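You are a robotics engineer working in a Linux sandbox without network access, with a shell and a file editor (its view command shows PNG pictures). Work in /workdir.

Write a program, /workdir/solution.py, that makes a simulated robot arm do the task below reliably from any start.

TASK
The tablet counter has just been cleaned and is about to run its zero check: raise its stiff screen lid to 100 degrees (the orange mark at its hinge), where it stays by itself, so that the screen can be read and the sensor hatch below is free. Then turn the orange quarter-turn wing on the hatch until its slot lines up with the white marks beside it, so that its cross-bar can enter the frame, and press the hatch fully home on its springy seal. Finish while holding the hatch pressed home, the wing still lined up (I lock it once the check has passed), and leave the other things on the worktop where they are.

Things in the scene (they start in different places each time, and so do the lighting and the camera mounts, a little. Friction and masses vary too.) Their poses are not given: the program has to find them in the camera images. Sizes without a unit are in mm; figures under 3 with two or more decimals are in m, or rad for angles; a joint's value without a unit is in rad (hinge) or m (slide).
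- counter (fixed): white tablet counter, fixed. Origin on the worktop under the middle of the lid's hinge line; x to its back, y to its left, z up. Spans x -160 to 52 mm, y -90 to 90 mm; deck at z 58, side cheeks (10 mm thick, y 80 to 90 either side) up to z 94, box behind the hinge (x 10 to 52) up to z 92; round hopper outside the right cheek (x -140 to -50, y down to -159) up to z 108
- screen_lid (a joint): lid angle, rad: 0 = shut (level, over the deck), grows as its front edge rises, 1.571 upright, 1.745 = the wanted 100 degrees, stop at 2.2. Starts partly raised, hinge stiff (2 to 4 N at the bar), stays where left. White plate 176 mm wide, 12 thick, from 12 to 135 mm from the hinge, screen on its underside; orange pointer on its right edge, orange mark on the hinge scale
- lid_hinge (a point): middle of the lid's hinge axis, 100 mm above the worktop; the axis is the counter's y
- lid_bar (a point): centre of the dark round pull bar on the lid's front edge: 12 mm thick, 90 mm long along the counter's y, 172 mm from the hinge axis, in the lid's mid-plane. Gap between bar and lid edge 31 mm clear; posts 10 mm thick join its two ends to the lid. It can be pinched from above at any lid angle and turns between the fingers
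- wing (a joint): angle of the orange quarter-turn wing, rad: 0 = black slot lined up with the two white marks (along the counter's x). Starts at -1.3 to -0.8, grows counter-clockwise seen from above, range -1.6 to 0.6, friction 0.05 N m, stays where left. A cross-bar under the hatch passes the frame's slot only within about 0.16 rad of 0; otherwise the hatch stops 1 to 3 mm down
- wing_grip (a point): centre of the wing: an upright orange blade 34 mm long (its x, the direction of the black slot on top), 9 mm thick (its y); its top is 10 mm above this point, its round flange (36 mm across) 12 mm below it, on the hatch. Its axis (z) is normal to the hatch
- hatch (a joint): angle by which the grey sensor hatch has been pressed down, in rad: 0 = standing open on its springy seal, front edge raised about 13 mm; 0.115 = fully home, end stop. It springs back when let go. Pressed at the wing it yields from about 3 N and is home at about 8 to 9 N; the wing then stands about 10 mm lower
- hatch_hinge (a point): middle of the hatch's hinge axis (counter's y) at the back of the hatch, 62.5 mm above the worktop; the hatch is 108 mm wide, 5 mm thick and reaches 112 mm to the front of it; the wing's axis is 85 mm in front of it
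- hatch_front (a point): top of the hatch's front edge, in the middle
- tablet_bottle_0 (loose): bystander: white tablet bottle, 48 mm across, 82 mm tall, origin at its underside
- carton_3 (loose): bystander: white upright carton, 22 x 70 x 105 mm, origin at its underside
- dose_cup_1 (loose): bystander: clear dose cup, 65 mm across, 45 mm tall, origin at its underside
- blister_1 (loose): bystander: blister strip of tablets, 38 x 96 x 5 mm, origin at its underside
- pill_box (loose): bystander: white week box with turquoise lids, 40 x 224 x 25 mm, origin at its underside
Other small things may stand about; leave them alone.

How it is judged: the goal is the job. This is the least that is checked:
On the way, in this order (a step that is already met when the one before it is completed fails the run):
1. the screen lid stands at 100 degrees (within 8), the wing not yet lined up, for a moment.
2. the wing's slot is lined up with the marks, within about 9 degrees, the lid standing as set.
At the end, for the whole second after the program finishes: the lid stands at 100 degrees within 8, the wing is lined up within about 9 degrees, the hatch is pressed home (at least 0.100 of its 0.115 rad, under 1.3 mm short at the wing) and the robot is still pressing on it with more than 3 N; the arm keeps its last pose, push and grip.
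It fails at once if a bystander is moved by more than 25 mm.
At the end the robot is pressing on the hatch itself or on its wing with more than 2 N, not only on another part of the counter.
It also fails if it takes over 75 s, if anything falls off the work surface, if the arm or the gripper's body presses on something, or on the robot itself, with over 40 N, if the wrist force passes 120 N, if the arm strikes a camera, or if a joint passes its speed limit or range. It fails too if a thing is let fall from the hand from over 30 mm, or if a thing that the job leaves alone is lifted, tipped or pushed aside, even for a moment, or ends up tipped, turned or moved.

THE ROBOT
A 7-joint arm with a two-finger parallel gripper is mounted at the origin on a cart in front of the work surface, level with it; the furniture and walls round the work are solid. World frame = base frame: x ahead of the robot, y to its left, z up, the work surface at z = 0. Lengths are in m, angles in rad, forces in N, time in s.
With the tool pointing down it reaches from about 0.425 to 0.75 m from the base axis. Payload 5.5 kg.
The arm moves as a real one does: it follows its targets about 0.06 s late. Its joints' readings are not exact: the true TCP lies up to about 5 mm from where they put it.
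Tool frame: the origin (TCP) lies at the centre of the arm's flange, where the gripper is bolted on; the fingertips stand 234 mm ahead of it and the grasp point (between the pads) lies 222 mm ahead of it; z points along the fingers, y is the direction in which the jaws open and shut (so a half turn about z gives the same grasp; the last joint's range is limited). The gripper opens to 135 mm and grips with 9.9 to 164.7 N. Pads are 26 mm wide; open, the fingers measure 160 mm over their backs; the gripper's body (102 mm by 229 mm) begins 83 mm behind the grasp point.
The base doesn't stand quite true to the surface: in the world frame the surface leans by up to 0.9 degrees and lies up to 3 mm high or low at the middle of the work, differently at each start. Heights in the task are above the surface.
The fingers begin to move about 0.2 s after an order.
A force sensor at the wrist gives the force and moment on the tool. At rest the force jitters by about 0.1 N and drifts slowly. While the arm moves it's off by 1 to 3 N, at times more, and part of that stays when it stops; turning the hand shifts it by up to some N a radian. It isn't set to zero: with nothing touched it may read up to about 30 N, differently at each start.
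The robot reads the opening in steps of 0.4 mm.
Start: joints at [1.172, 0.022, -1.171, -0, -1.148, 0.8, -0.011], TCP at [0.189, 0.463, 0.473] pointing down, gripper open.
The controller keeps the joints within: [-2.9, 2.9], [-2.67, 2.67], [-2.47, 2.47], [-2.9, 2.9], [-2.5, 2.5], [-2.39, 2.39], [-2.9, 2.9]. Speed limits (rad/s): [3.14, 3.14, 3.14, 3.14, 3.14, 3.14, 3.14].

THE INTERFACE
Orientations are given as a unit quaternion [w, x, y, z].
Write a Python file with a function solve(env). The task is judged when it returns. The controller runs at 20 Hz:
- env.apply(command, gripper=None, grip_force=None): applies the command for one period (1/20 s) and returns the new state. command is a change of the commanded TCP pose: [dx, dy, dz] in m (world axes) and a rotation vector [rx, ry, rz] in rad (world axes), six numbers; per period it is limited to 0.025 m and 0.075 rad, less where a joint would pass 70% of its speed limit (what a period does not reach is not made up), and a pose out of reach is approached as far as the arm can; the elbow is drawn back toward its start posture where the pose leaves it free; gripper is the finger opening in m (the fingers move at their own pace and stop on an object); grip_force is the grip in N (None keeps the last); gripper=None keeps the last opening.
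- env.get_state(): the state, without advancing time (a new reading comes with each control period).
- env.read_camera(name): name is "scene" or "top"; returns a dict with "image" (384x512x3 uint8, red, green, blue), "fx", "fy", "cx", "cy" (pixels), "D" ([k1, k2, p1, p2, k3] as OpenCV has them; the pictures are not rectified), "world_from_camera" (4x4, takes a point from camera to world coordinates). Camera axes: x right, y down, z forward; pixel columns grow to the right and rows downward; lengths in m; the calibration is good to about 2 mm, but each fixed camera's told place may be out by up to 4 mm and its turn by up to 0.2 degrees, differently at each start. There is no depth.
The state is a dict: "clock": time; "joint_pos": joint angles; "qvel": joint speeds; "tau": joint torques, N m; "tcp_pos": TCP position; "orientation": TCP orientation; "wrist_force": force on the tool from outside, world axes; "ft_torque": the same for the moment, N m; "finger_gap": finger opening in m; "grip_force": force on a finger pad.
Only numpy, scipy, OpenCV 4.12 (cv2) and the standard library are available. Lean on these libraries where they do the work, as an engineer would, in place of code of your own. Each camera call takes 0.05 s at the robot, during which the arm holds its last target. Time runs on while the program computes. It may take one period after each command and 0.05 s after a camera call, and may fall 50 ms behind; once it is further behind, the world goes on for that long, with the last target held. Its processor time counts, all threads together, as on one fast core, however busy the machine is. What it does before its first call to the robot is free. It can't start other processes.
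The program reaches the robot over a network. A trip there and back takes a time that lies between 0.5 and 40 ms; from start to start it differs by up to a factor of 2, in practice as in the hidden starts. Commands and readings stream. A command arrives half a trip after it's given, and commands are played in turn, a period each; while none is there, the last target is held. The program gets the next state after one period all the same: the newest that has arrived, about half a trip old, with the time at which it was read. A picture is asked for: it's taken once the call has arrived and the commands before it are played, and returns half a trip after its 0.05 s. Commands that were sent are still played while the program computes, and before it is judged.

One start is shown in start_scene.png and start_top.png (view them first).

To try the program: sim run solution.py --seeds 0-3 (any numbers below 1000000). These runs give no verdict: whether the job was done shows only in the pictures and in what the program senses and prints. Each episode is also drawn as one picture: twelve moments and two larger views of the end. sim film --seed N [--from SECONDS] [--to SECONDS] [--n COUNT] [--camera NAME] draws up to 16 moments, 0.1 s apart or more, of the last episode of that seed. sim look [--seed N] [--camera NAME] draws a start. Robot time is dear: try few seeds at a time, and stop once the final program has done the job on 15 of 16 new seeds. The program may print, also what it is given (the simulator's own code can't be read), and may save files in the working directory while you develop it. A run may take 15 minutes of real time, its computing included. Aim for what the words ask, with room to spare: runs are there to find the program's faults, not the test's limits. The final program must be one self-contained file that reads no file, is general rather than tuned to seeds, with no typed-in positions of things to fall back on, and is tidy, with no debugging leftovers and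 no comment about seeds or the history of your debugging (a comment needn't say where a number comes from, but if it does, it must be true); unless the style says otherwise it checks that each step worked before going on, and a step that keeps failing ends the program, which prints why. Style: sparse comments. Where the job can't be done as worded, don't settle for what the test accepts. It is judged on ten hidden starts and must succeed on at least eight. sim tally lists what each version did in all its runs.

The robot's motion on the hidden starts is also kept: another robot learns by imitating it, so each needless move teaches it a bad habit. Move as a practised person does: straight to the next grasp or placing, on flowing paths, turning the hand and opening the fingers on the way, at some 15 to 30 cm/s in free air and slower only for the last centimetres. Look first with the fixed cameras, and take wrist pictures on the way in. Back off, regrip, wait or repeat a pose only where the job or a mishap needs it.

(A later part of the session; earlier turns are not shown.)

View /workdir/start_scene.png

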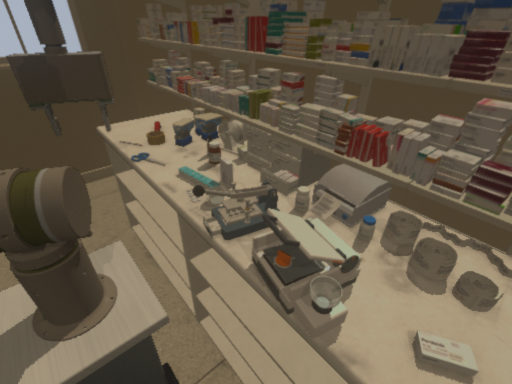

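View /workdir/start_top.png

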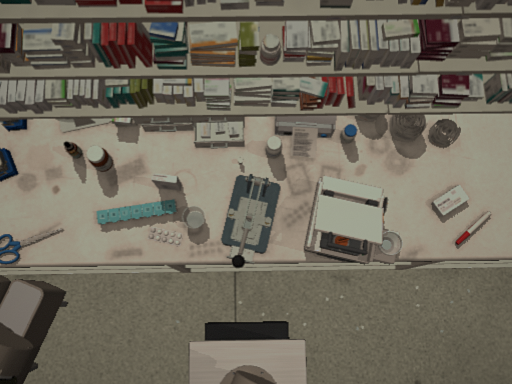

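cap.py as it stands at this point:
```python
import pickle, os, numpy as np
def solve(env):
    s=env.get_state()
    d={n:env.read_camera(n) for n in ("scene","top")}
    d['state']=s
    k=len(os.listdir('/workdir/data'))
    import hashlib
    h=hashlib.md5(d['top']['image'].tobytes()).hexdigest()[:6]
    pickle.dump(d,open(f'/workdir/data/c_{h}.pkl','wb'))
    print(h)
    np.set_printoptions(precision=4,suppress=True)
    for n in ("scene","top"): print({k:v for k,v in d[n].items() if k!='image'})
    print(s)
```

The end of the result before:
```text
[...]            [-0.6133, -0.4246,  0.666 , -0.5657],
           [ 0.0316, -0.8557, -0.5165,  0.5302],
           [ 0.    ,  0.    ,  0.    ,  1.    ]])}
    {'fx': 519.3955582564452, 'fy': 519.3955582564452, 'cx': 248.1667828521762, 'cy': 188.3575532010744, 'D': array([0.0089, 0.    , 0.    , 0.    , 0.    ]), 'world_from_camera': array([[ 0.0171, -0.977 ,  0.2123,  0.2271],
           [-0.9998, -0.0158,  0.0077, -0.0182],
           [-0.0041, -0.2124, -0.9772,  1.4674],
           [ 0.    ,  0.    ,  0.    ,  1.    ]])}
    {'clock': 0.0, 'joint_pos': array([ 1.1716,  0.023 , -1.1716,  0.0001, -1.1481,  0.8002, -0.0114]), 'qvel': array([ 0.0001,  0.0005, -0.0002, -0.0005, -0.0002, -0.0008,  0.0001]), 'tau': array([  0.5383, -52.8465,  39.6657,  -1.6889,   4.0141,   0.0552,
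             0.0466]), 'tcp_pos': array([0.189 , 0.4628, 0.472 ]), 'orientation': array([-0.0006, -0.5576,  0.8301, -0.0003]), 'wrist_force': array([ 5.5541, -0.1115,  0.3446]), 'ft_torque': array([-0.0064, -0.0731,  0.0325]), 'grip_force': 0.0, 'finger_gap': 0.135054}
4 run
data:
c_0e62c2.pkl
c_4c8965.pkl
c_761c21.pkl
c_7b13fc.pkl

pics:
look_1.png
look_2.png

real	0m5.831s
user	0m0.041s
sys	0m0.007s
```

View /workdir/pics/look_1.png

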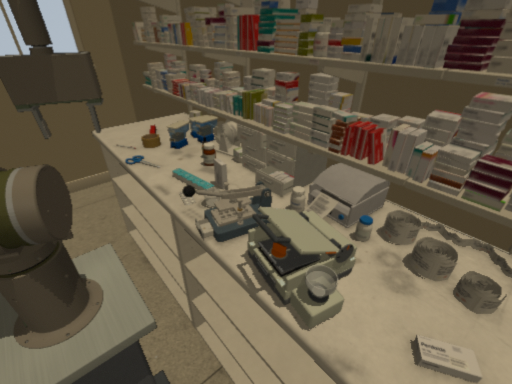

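```bash
cd /workdir; sed -i '/for n in ("scene","top"): print/d;/print(s)/d' cap.py; sim run cap.py --seeds 4-15 | grep -E '^seed|^    ' | paste - - ; cat > mos.py <<'E'
import pickle,glob,cv2,numpy as np,os
fs=sorted(glob.glob('data/c_*.pkl'),key=os.path.getmtime)
print(fs)
T=[];S=[]
for f in fs:
    d=pickle.load(open(f,'rb'))
    T.append(cv2.resize(d['top']['image'][90:300,230:470,::-1],None,fx=2,fy=2,interpolation=cv2.INTER_CUBIC))
    S.append(cv2.resize(d['scene']['image'][150:360,180:420,::-1],None,fx=2,fy=2,interpolation=cv2.INTER_CUBIC))
for n,L in(('mt',T),('ms',S)):
    cv2.imwrite(n+'.png',cv2.vconcat([cv2.hconcat(L[i:i+4]) for i in range(0,16,4)]))
E
python3 mos.py
```

View /workdir/mt.png

View /workdir/ms.png

```text
seed 4: ran (1.43 s)	    58101d
seed 5: ran (1.42 s)	    43aa12
seed 6: ran (1.43 s)	    bef461
seed 7: ran (1.42 s)	    84bd1d
seed 8: ran (1.43 s)	    8ec0ee
seed 9: ran (1.43 s)	    c274a4
seed 10: ran (1.42 s)	    b02012
seed 11: ran (1.43 s)	    19ad30
seed 12: ran (1.42 s)	    515907
seed 13: ran (1.43 s)	    82dc4f
seed 14: ran (1.42 s)	    f8e83b
seed 15: ran (1.42 s)	    db666c
['data/c_0e62c2.pkl', 'data/c_761c21.pkl', 'data/c_4c8965.pkl', 'data/c_7b13fc.pkl', 'data/c_84bd1d.pkl', 'data/c_43aa12.pkl', 'data/c_58101d.pkl', 'data/c_bef461.pkl', 'data/c_19ad30.pkl', 'data/c_8ec0ee.pkl', 'data/c_c274a4.pkl', 'data/c_b02012.pkl', 'data/c_515907.pkl', 'data/c_f8e83b.pkl', 'data/c_82dc4f.pkl', 'data/c_db666c.pkl']
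```

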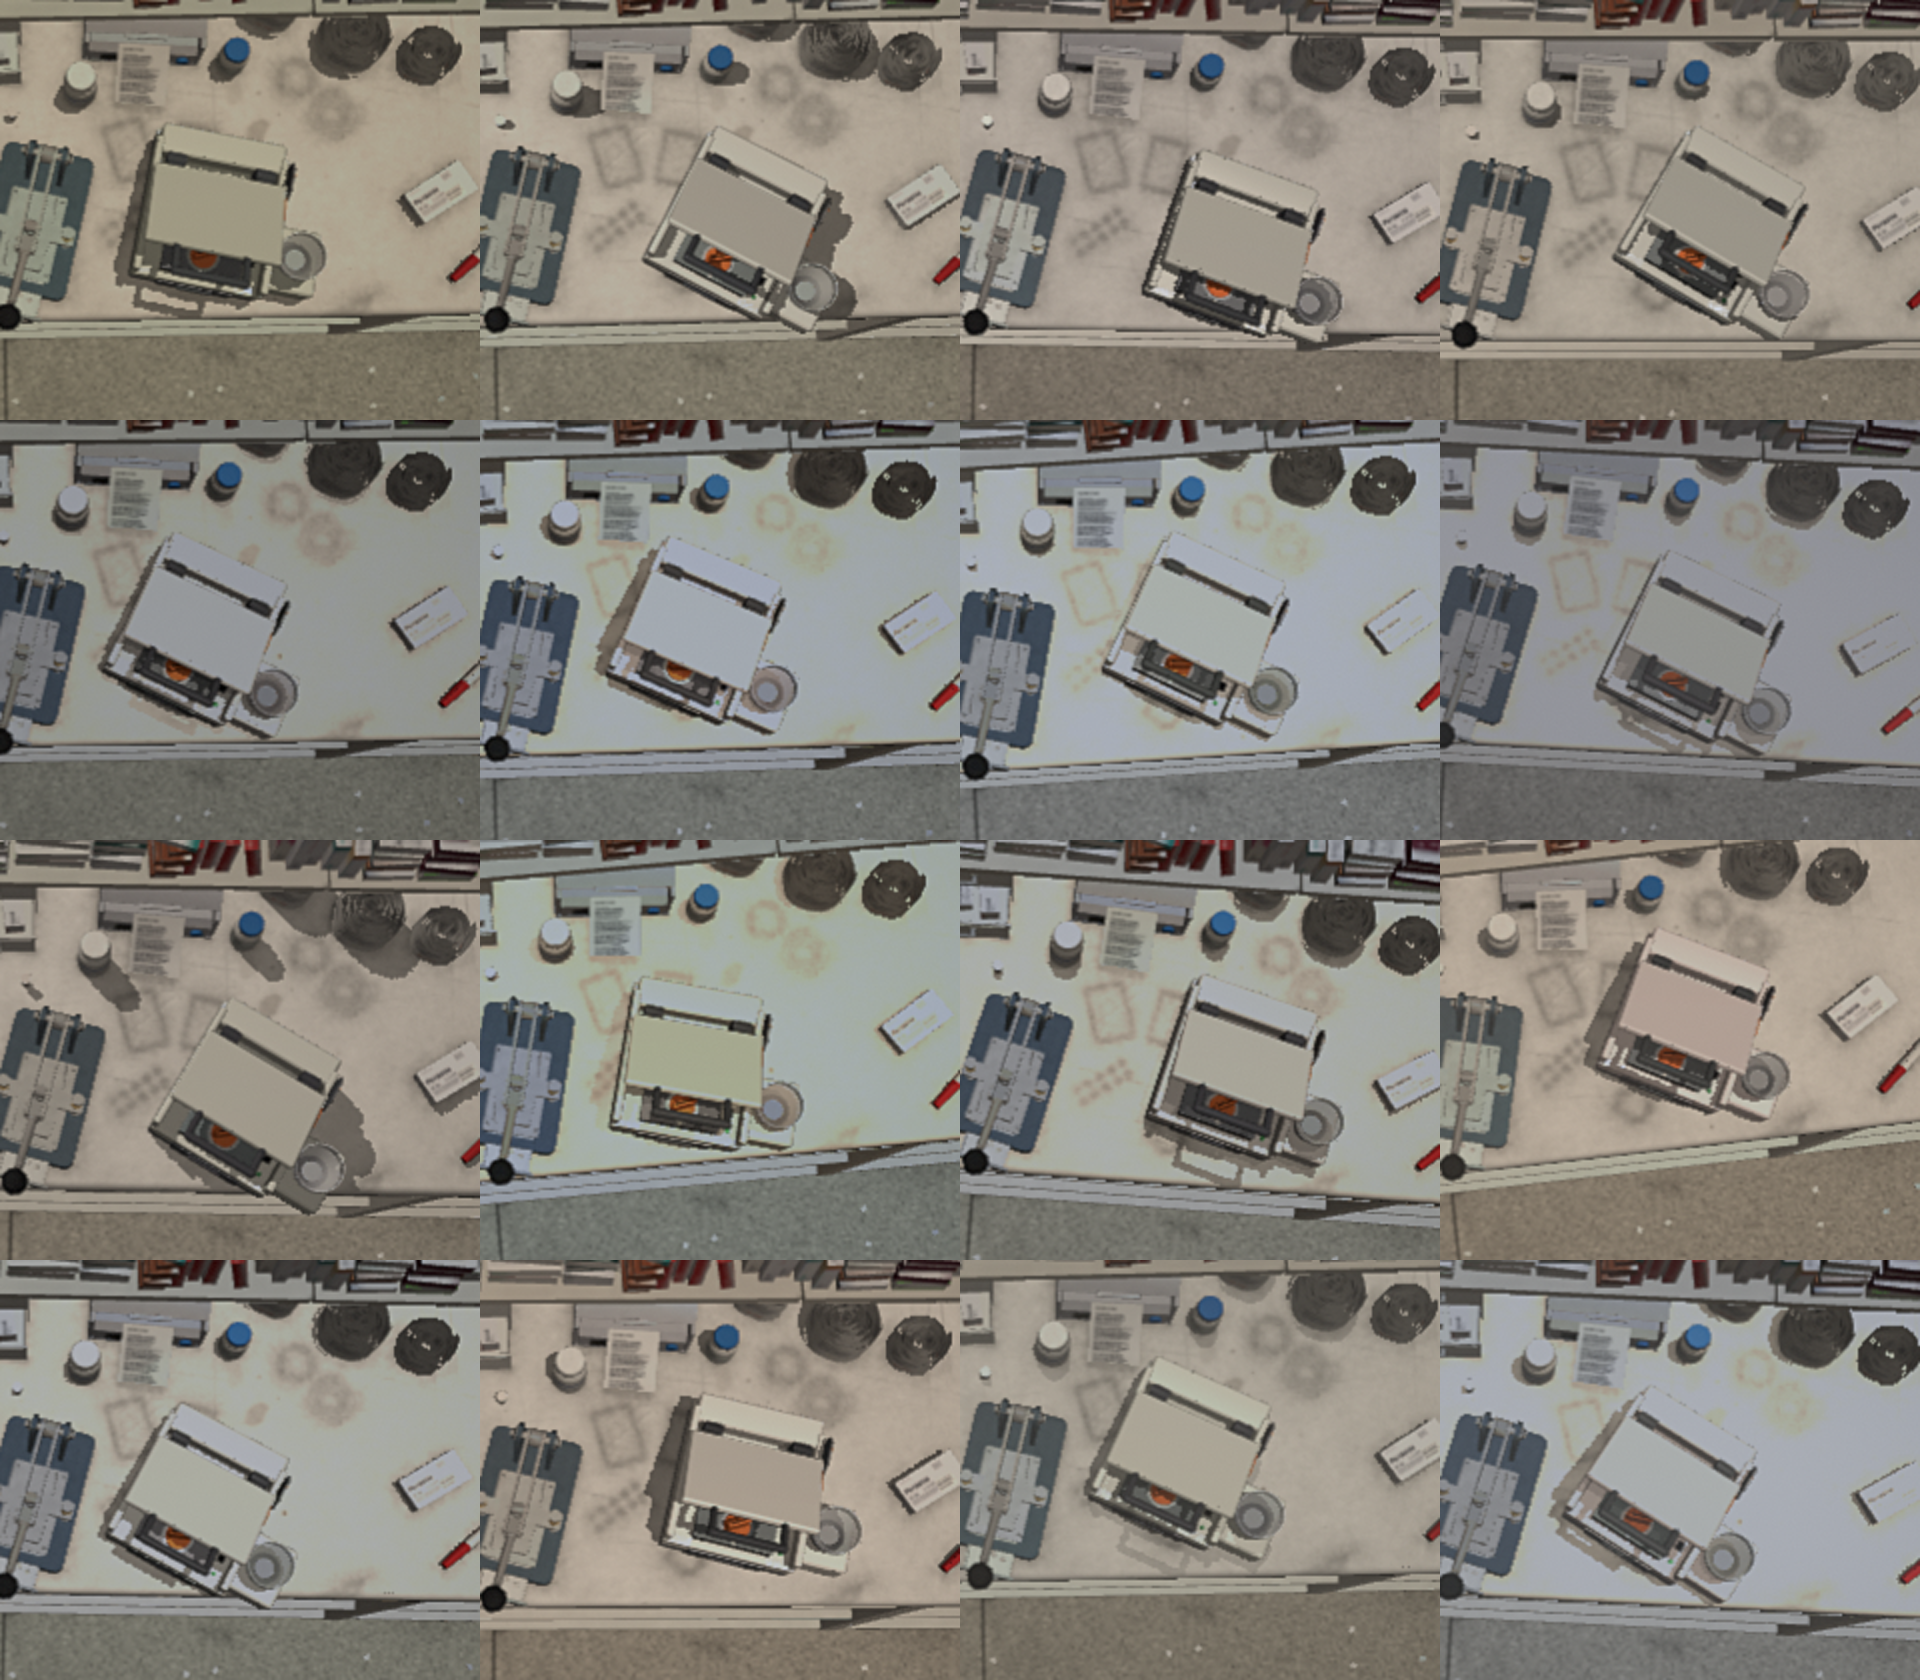

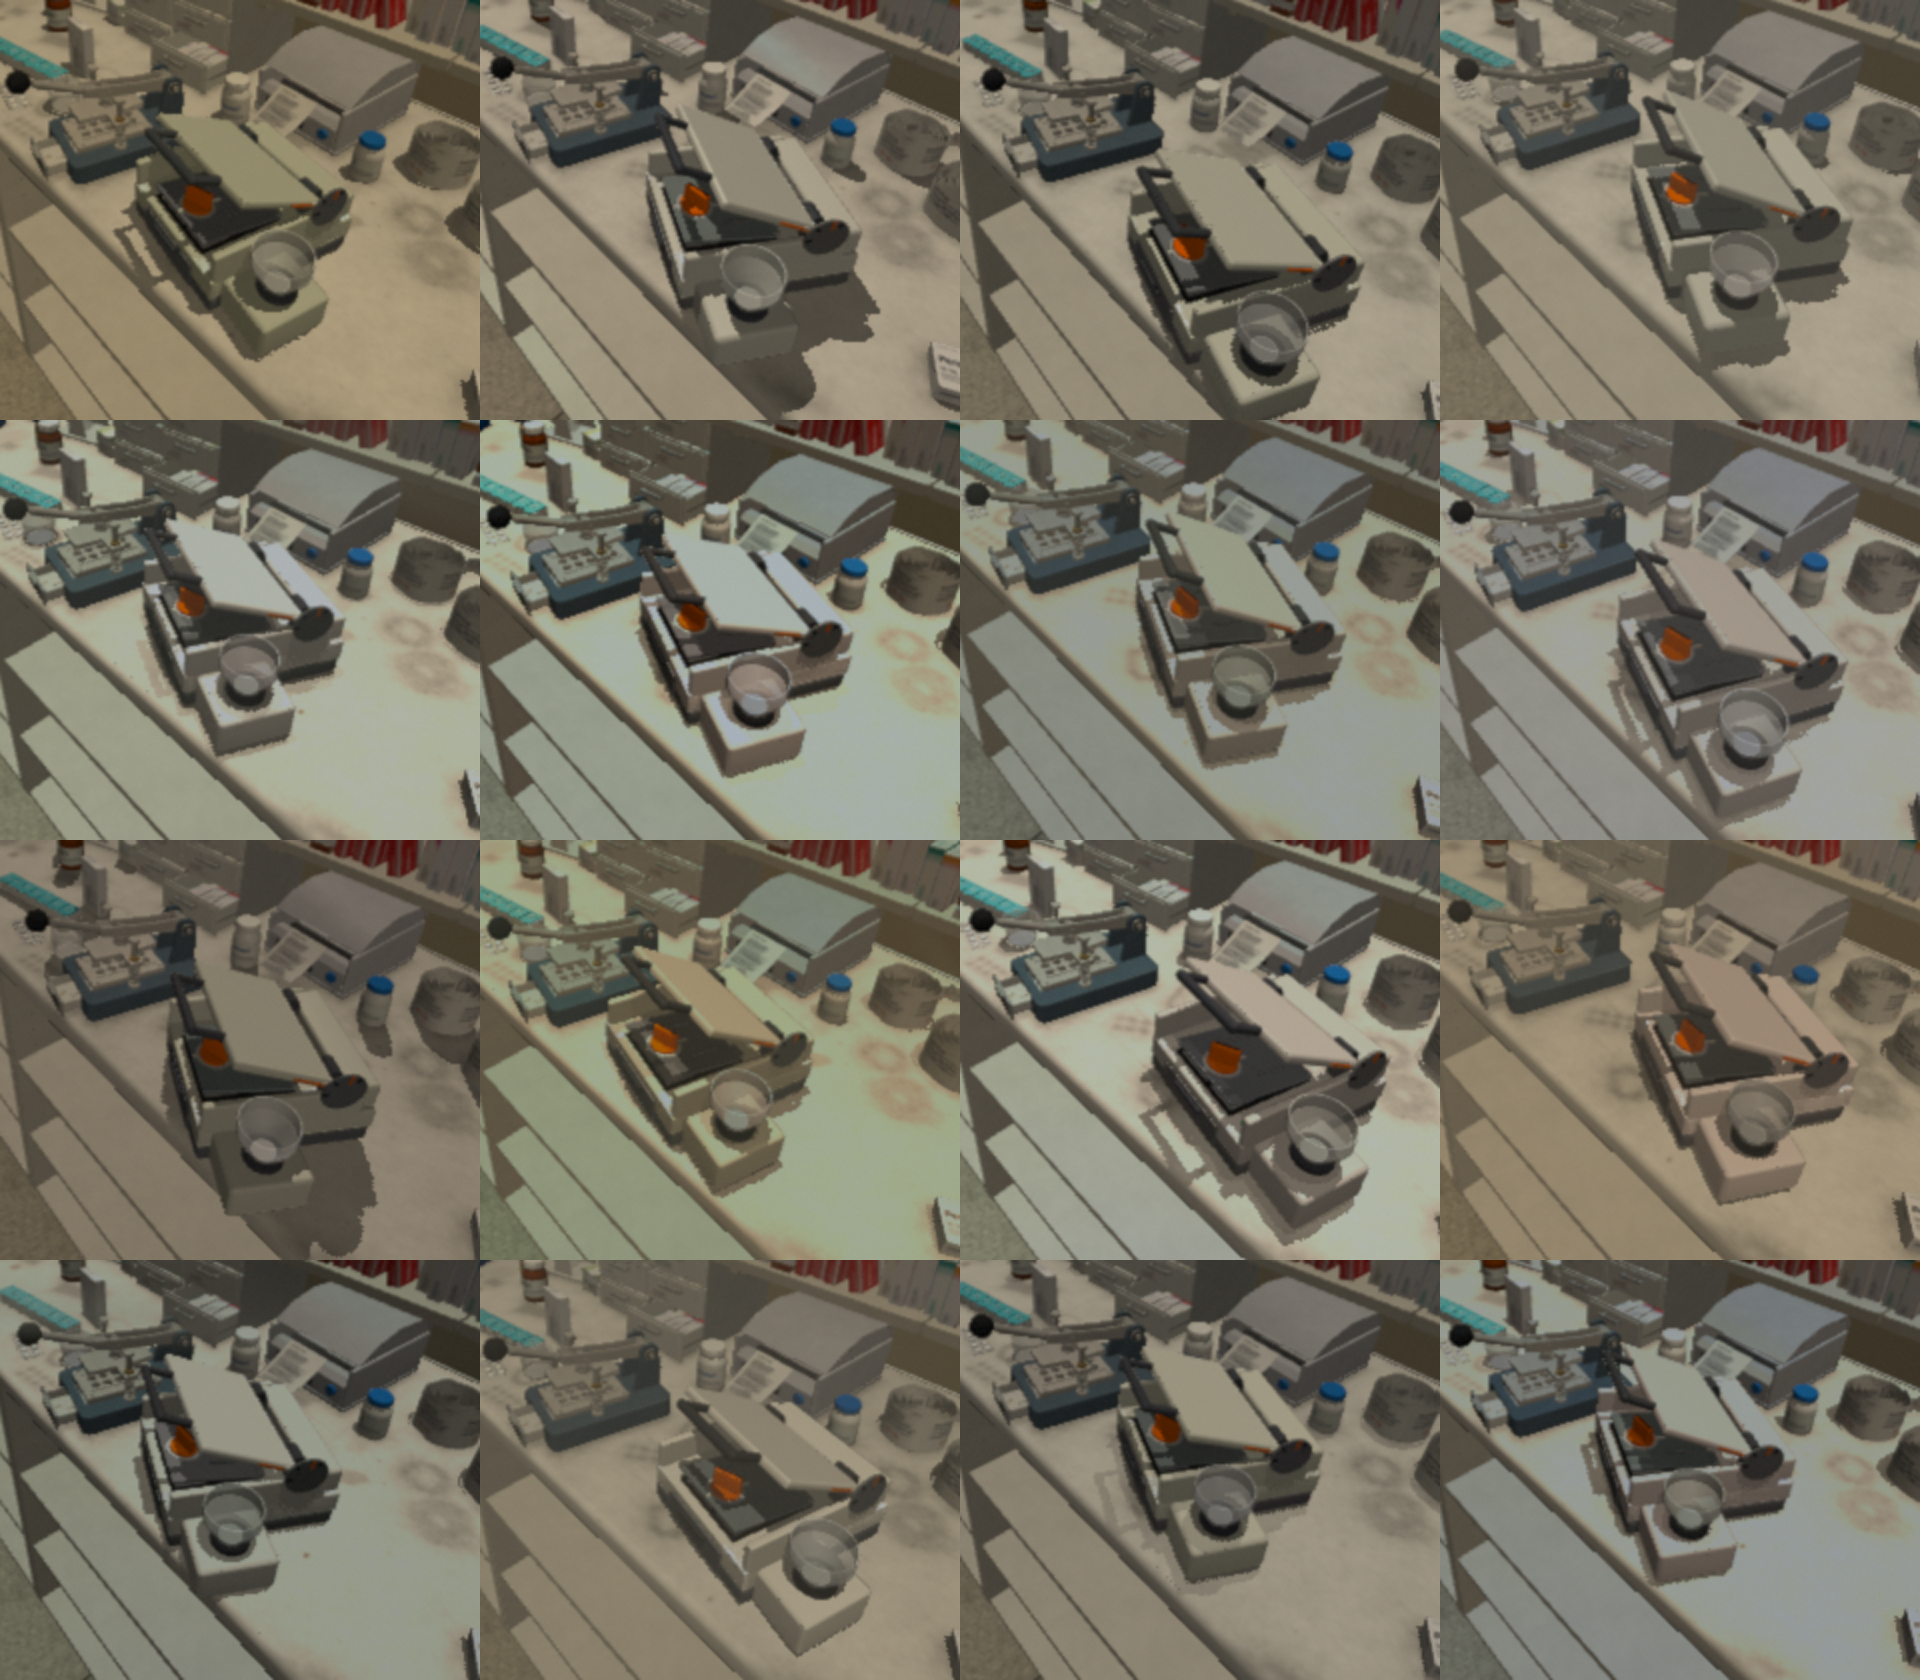

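```bash
cd /workdir; cat > u.py <<'E'
import pickle,glob,cv2,numpy as np,os
H="7b13fc 0e62c2 761c21 4c8965 58101d 43aa12 bef461 84bd1d 8ec0ee c274a4 b02012 19ad30 515907 82dc4f f8e83b db666c".split()
D=[pickle.load(open(f'/workdir/data/c_{h}.pkl','rb')) for h in H]
np.set_printoptions(precision=4,suppress=True,linewidth=160)
def K(c): return np.array([[c['fx'],0,c['cx']],[0,c['fy'],c['cy']],[0,0,1]])
def ray(c,uv):
    p=cv2.undistortPoints(np.array([[uv]],float),K(c),c['D'])[0,0]
    T=c['world_from_camera'];d=T[:3,:3]@[p[0],p[1],1];return T[:3,3],d/np.linalg.norm(d)
def proj(c,P):
    T=np.linalg.inv(c['world_from_camera'])
    return cv2.projectPoints(np.array(P,float).reshape(-1,3),cv2.Rodrigues(T[:3,:3])[0],T[:3,3],K(c),c['D'])[0][:,0]
def tri(rs):
    A=sum(np.eye(3)-np.outer(d,d) for o,d in rs);b=sum((np.eye(3)-np.outer(d,d))@o for o,d in rs)
    p=np.linalg.solve(A,b);return p,[np.linalg.norm(np.cross(p-o,d)) for o,d in rs]
E
cat > t1.py <<'E'
from u import *
for i,d in enumerate(D):
    B={}
    for n in('scene','top'):
        h=cv2.cvtColor(d[n]['image'],cv2.COLOR_RGB2HSV)
        m=cv2.inRange(h,(5,170,60),(20,255,255))
        k,l,st,ce=cv2.connectedComponentsWithStats(m)
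        B[n]=[(ce[j],st[j,4]) for j in range(1,k) if st[j,4]>12]
    for a,na in B['scene']:
        for b,nb in B['top']:
            p,e=tri([ray(d['scene'],a),ray(d['top'],b)])
            if e[0]<.01 and 0.03<p[2]<.14: print(i,p,np.array(e),na,nb,len(B['scene']),len(B['top']))
o=[]
for i in (9,13):
    d=D[i];r=[]
    for n,P,w in(('scene',[.53,-.24,.09],65),('top',[.55,-.26,.09],65)):
        c=proj(d[n],P)[0].astype(int);im=d[n]['image'][c[1]-w:c[1]+w,c[0]-w:c[0]+w,::-1]
        r.append(cv2.resize((255*(im/200.).clip(0,1)**.7).astype('uint8'),None,fx=7,fy=7,interpolation=cv2.INTER_CUBIC))
    o.append(cv2.hconcat(r))
cv2.imwrite('z.png',cv2.vconcat(o))
d=D[0]
cv2.imwrite('z2.png',cv2.vconcat([cv2.resize(d[n]['image'][:240,:,::-1],None,fx=3.5,fy=3.5,interpolation=cv2.INTER_CUBIC) for n in('scene','top')]))
E
python3 t1.py
```

View /workdir/z.png

View /workdir/z2.png

```text
0 [ 0.4631 -0.2819  0.0824] [0.0032 0.0032] 157 65 3 4
1 [ 0.4348 -0.2376  0.0821] [0.0067 0.0067] 174 67 8 4
2 [ 0.4363 -0.2785  0.0761] [0.0023 0.0023] 164 83 4 3
3 [ 0.4101 -0.3073  0.076 ] [0.0021 0.0021] 143 56 4 4
4 [ 0.4723 -0.2552  0.0886] [0.0014 0.0014] 135 80 4 2
5 [0.6462 0.3986 0.0726] [0.0035 0.0035] 28 29 5 2
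5 [ 0.4599 -0.2308  0.0804] [0.0047 0.0047] 146 49 5 2
7 [ 0.4513 -0.2172  0.0794] [0.0017 0.0017] 129 55 3 2
8 [0.6441 0.4106 0.0627] [0.0059 0.0059] 13 23 6 3
8 [ 0.4292 -0.2305  0.0865] [0.0004 0.0004] 148 77 6 3
9 [ 0.4674 -0.3036  0.0805] [0.0029 0.0029] 193 73 6 1
10 [ 0.4757 -0.2897  0.0856] [0.0009 0.0009] 153 66 6 3
11 [ 0.4196 -0.2546  0.0786] [0.003 0.003] 145 71 4 3
12 [ 0.4307 -0.2075  0.0802] [0.0034 0.0034] 129 65 1 1
14 [ 0.4571 -0.2977  0.0836] [0.0017 0.0017] 162 89 4 5
```

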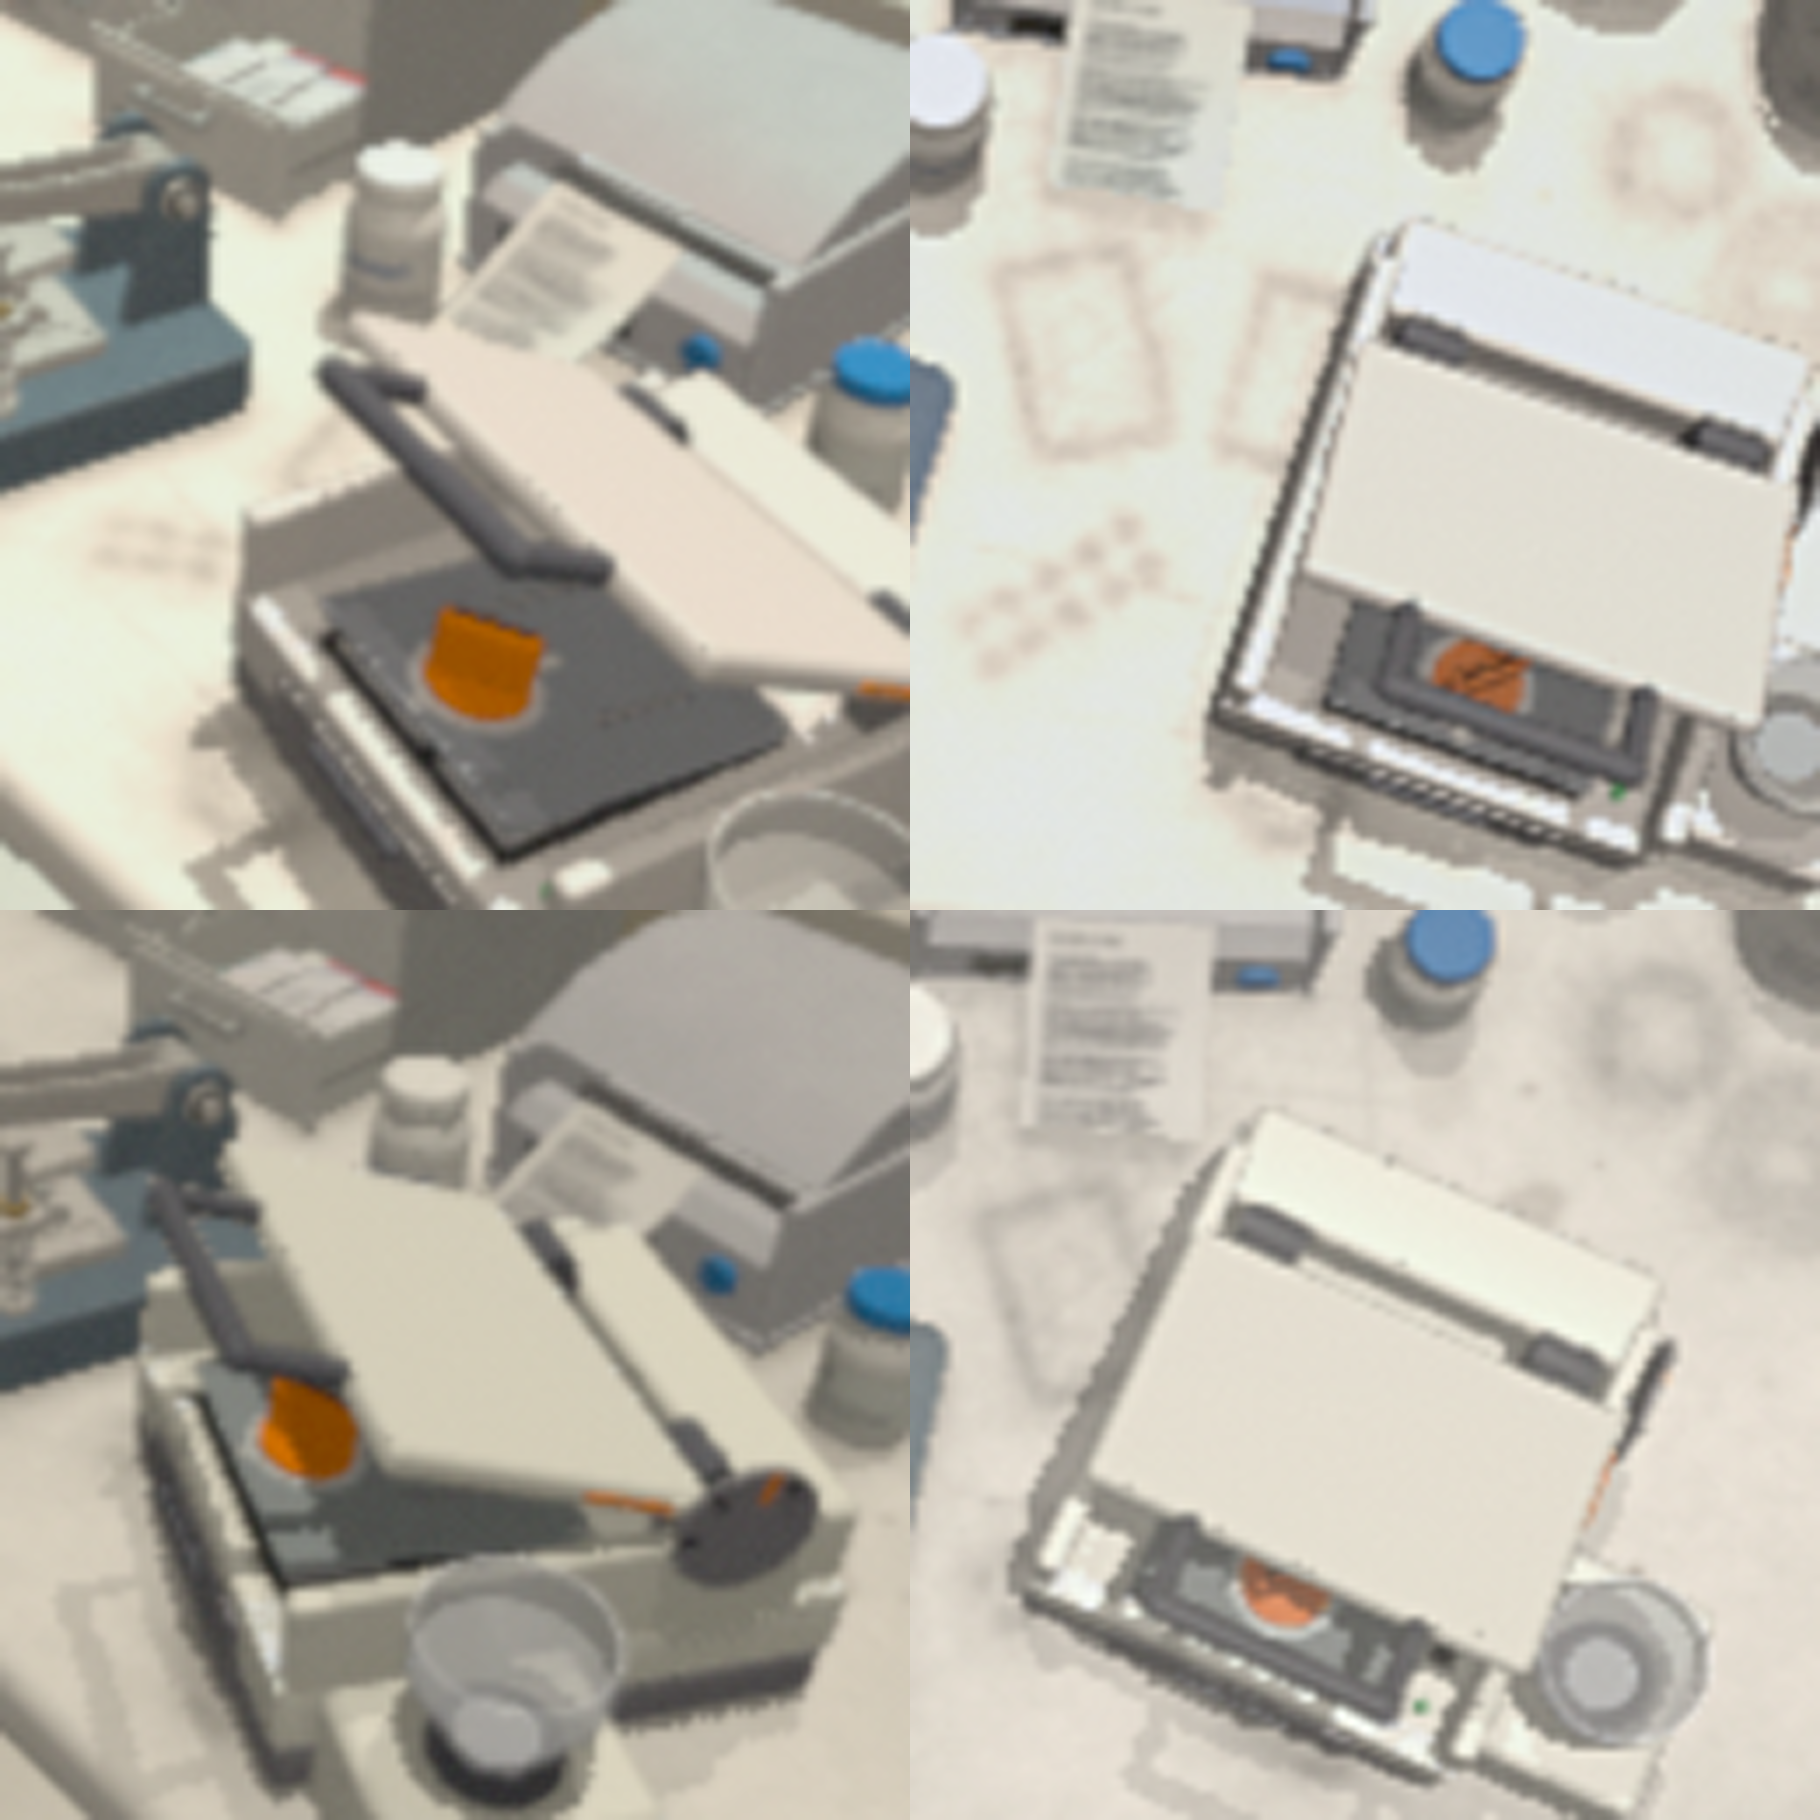

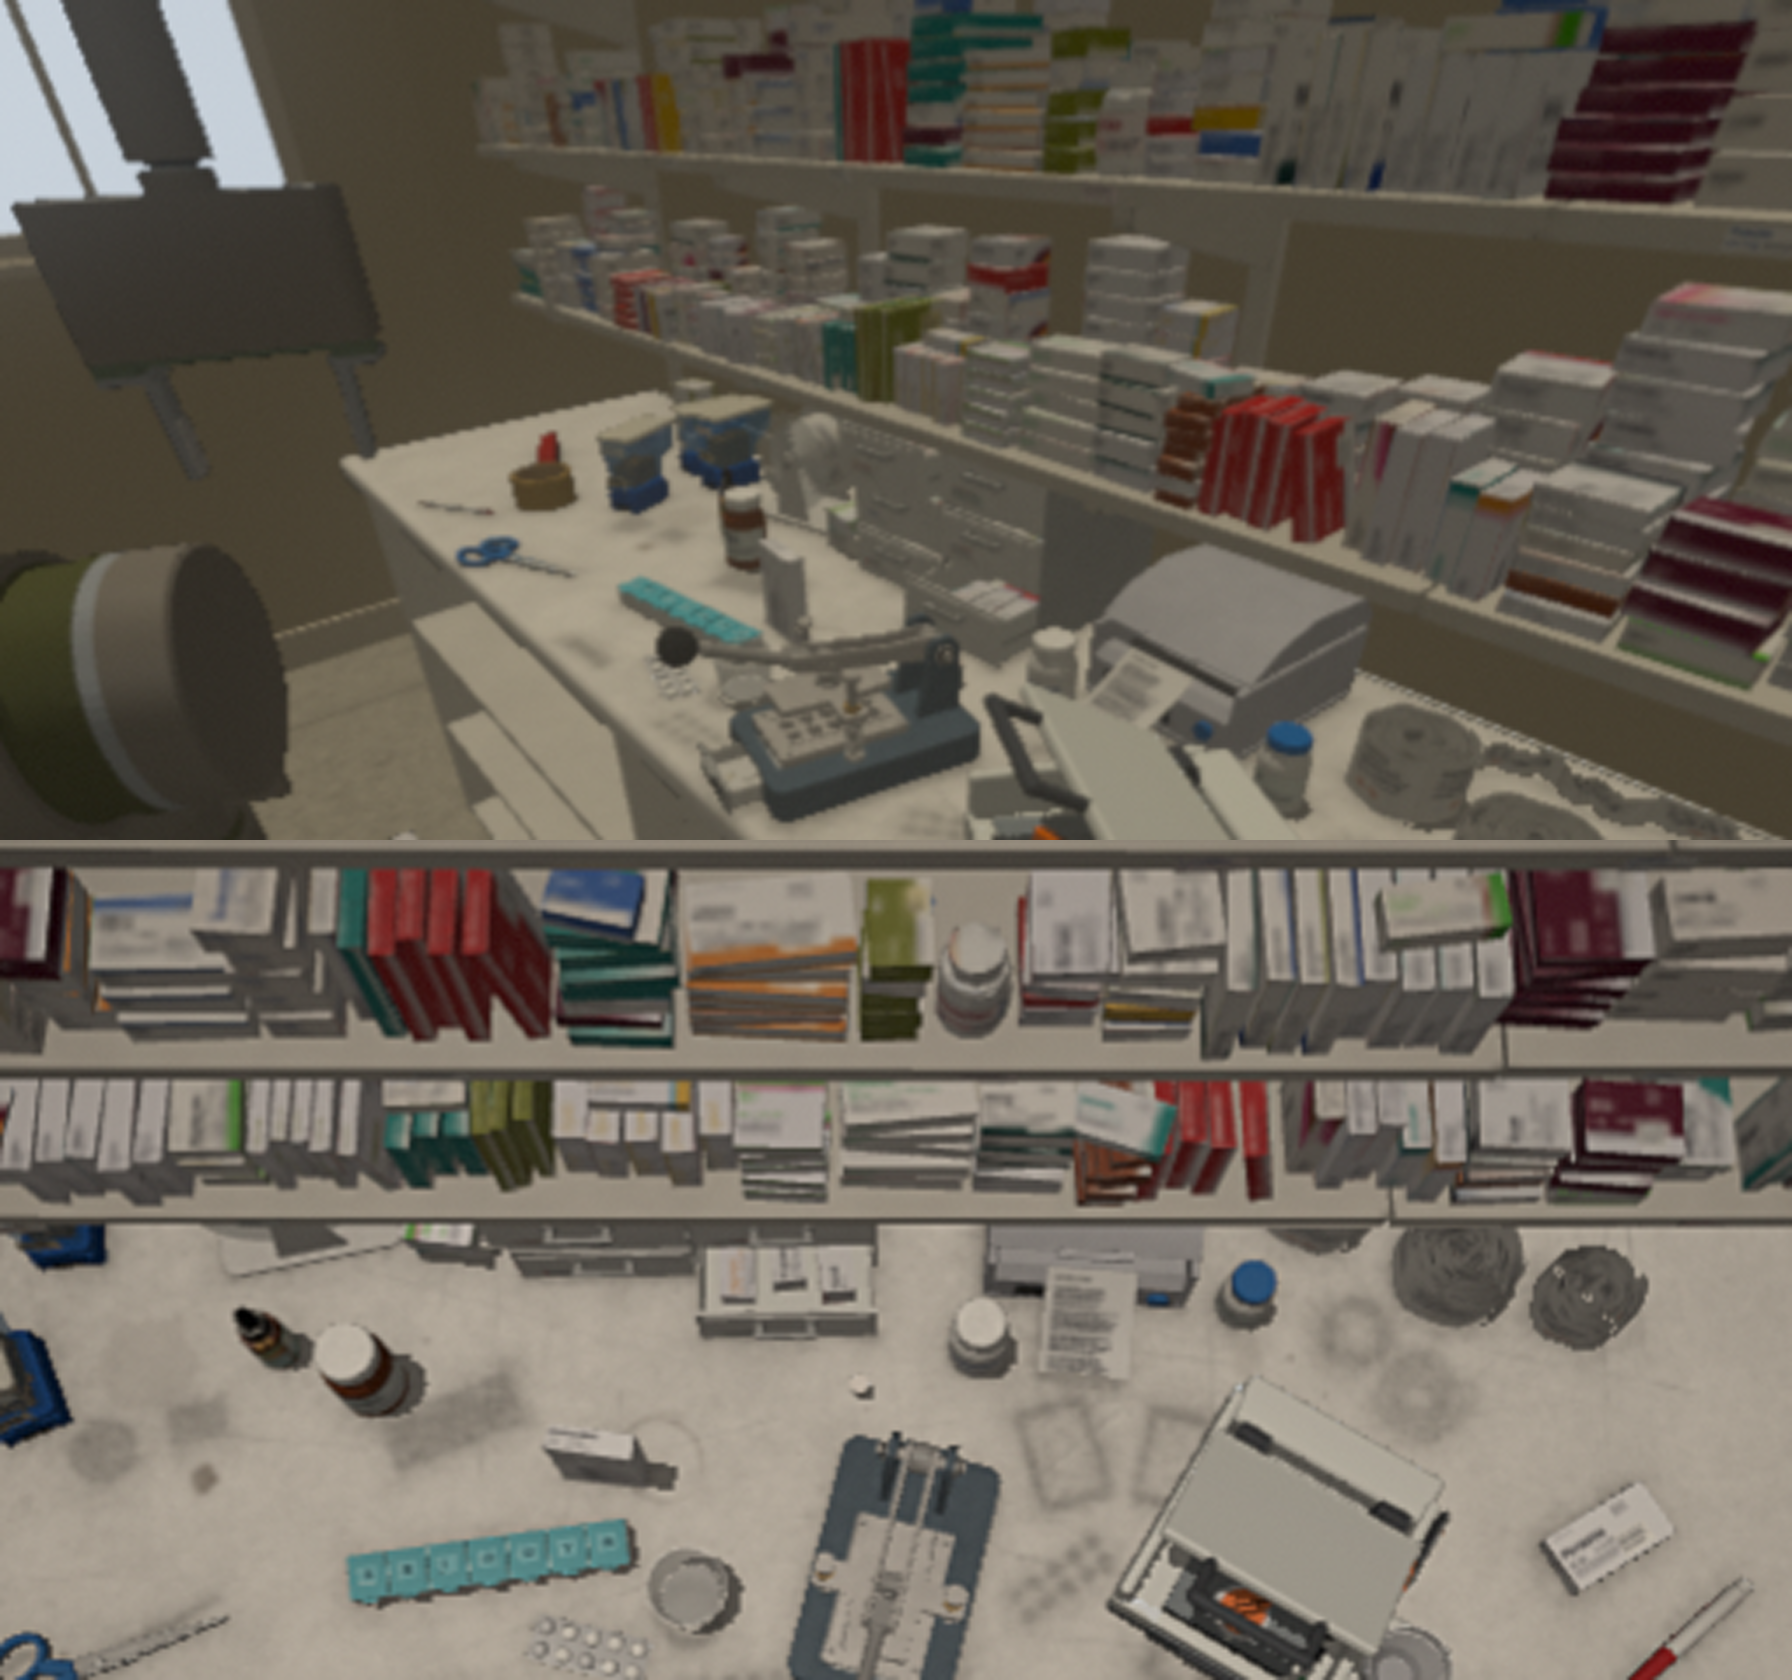

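```bash
cd /workdir; cat > t2.py <<'E'
from u import *
d=D[0]
f=lambda a,s:(np.array(a)+.5)/s-.5
for a,b in(((1428,592),(1392,382)),((1545,205),(1505,228)),((945,625),(920,610))):
    print(tri([ray(d['scene'],f(a,3.5)),ray(d['top'],f(b,3.5))]))
from scipy.optimize import least_squares
from scipy.spatial.transform import Rotation as R
def lid(a,r,y,t): return np.array([-r*np.cos(a)+t*np.sin(a),y,.1+r*np.sin(a)+t*np.cos(a)])
obs={9:dict(scene=[((.172,.045,0),(332,375)),((.172,-.045,0),(513,563)),((.135,-.088,.006),(705,655)),((.135,.088,.006),(352,318))],
 top=[((.135,.088,.006),(1308,570)),((.135,-.088,.006),(1755,718)),((.012,.088,.006),(1372,345)),((.172,.045,0),(1392,690)),((.172,-.045,0),(1632,770))]),
13:dict(scene=[((.172,.045,0),(160,1195)),((.172,-.045,0),(238,1355)),((.135,-.088,.006),(388,1450)),((.012,.088,.006),(490,1197))],
top=[((.135,.088,.006),(1090,1475)),((.135,-.088,.006),(1530,1665)),((.012,.088,.006),(1205,1235)),((.012,-.088,.006),(1625,1420))])}
for row,i in enumerate((9,13)):
    d=D[i]
    def px(n,p):
        c=proj(d[n],[.53,-.24,.09] if n=='scene' else [.55,-.26,.09])[0].astype(int)
        return f((p[0]-910*(n=='top'),p[1]-910*row),7)+c-65
    def res(x):
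        return np.concatenate([proj(d[n],R.from_euler('z',x[3]).apply(lid(x[4],*q))+x[:3])[0]-px(n,p) for n in obs[i] for q,p in obs[i][n]])
    r=least_squares(res,[.55,-.3,0,-.3,.4]);x=r.x;print(i,x,r.fun)
    def on(n,p,ax,v):
        o,dd=ray(d[n],px(n,p));Ri=R.from_euler('z',-x[3]);o=Ri.apply(o-x[:3]);dd=Ri.apply(dd);return o+dd*(v-o[ax])/dd[ax]
    if i==9:
        print('wing',on('top',(1480,672),2,.076),on('scene',(482,678),2,.076),on('scene',(492,620),2,.098))
        print('hatch',on('top',(1325,697),2,.078),on('scene',(505,848),2,.078),on('scene',(785,735),2,.065))
        print('kn',[on('top',p,2,.1) for p in((1393,327),(1467,350),(1695,433),(1770,458))])
    else:
        print('kn',[on('top',p,2,.1) for p in((1230,1217),(1305,1248),(1530,1348),(1605,1380))])
        print('disc',[on('scene',p,1,-.096) for p in((745,1527),(672,1555),(818,1500),(770,1470),(720,1585))],on('top',(1645,1400),2,.1))
E
python3 t2.py
```

```text
(array([ 0.7209, -0.3742,  0.2263]), [np.float64(0.0029717824091955156), np.float64(0.0029717824091953665)])
(array([ 0.724 , -0.3741,  0.4639]), [np.float64(0.0010491284445128572), np.float64(0.0010491284445127247)])
(array([ 0.5837, -0.038 ,  0.1187]), [np.float64(0.005381706429488229), np.float64(0.005381706429488104)])
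9 [ 0.5744 -0.336  -0.0037 -0.2888  0.5107] [ 1.2005  0.2953  0.5927 -0.3513  1.9888  0.6195  0.9547 -1.2662 -1.5109 -0.3437  0.3312  2.6067 -1.8803 -0.6107 -0.9092  0.4037 -1.1094  1.541 ]
wing [-0.1068 -0.0017  0.076 ] [-0.1125  0.0029  0.076 ] [-0.1092  0.0062  0.098 ]
hatch [-0.1379  0.0521  0.078 ] [-0.1476 -0.0574  0.078 ] [-0.0306 -0.0516  0.065 ]
kn [array([0.0058, 0.0761, 0.1   ]), array([0.0072, 0.0461, 0.1   ]), array([ 0.0069, -0.0473,  0.1   ]), array([ 0.0077, -0.0776,  0.1   ])]
13 [ 0.5704 -0.2756 -0.0004 -0.4606  0.3798] [ 0.3388 -0.2109  0.0442 -0.0038  1.3898 -0.0541  0.8031  0.1421 -0.9909  0.1111  0.1361  2.1711 -1.2229 -0.6087  0.034   0.3736]
kn [array([0.0043, 0.0786, 0.1   ]), array([0.0052, 0.0476, 0.1   ]), array([ 0.0054, -0.0454,  0.1   ]), array([ 0.0059, -0.076 ,  0.1   ])]
disc [array([-0.0028, -0.096 ,  0.1055]), array([-0.0271, -0.096 ,  0.0984]), array([ 0.0216, -0.096 ,  0.1121]), array([ 0.0006, -0.096 ,  0.1294]), array([-0.0063, -0.096 ,  0.0801])] [ 0.0051 -0.0927  0.1   ]
```

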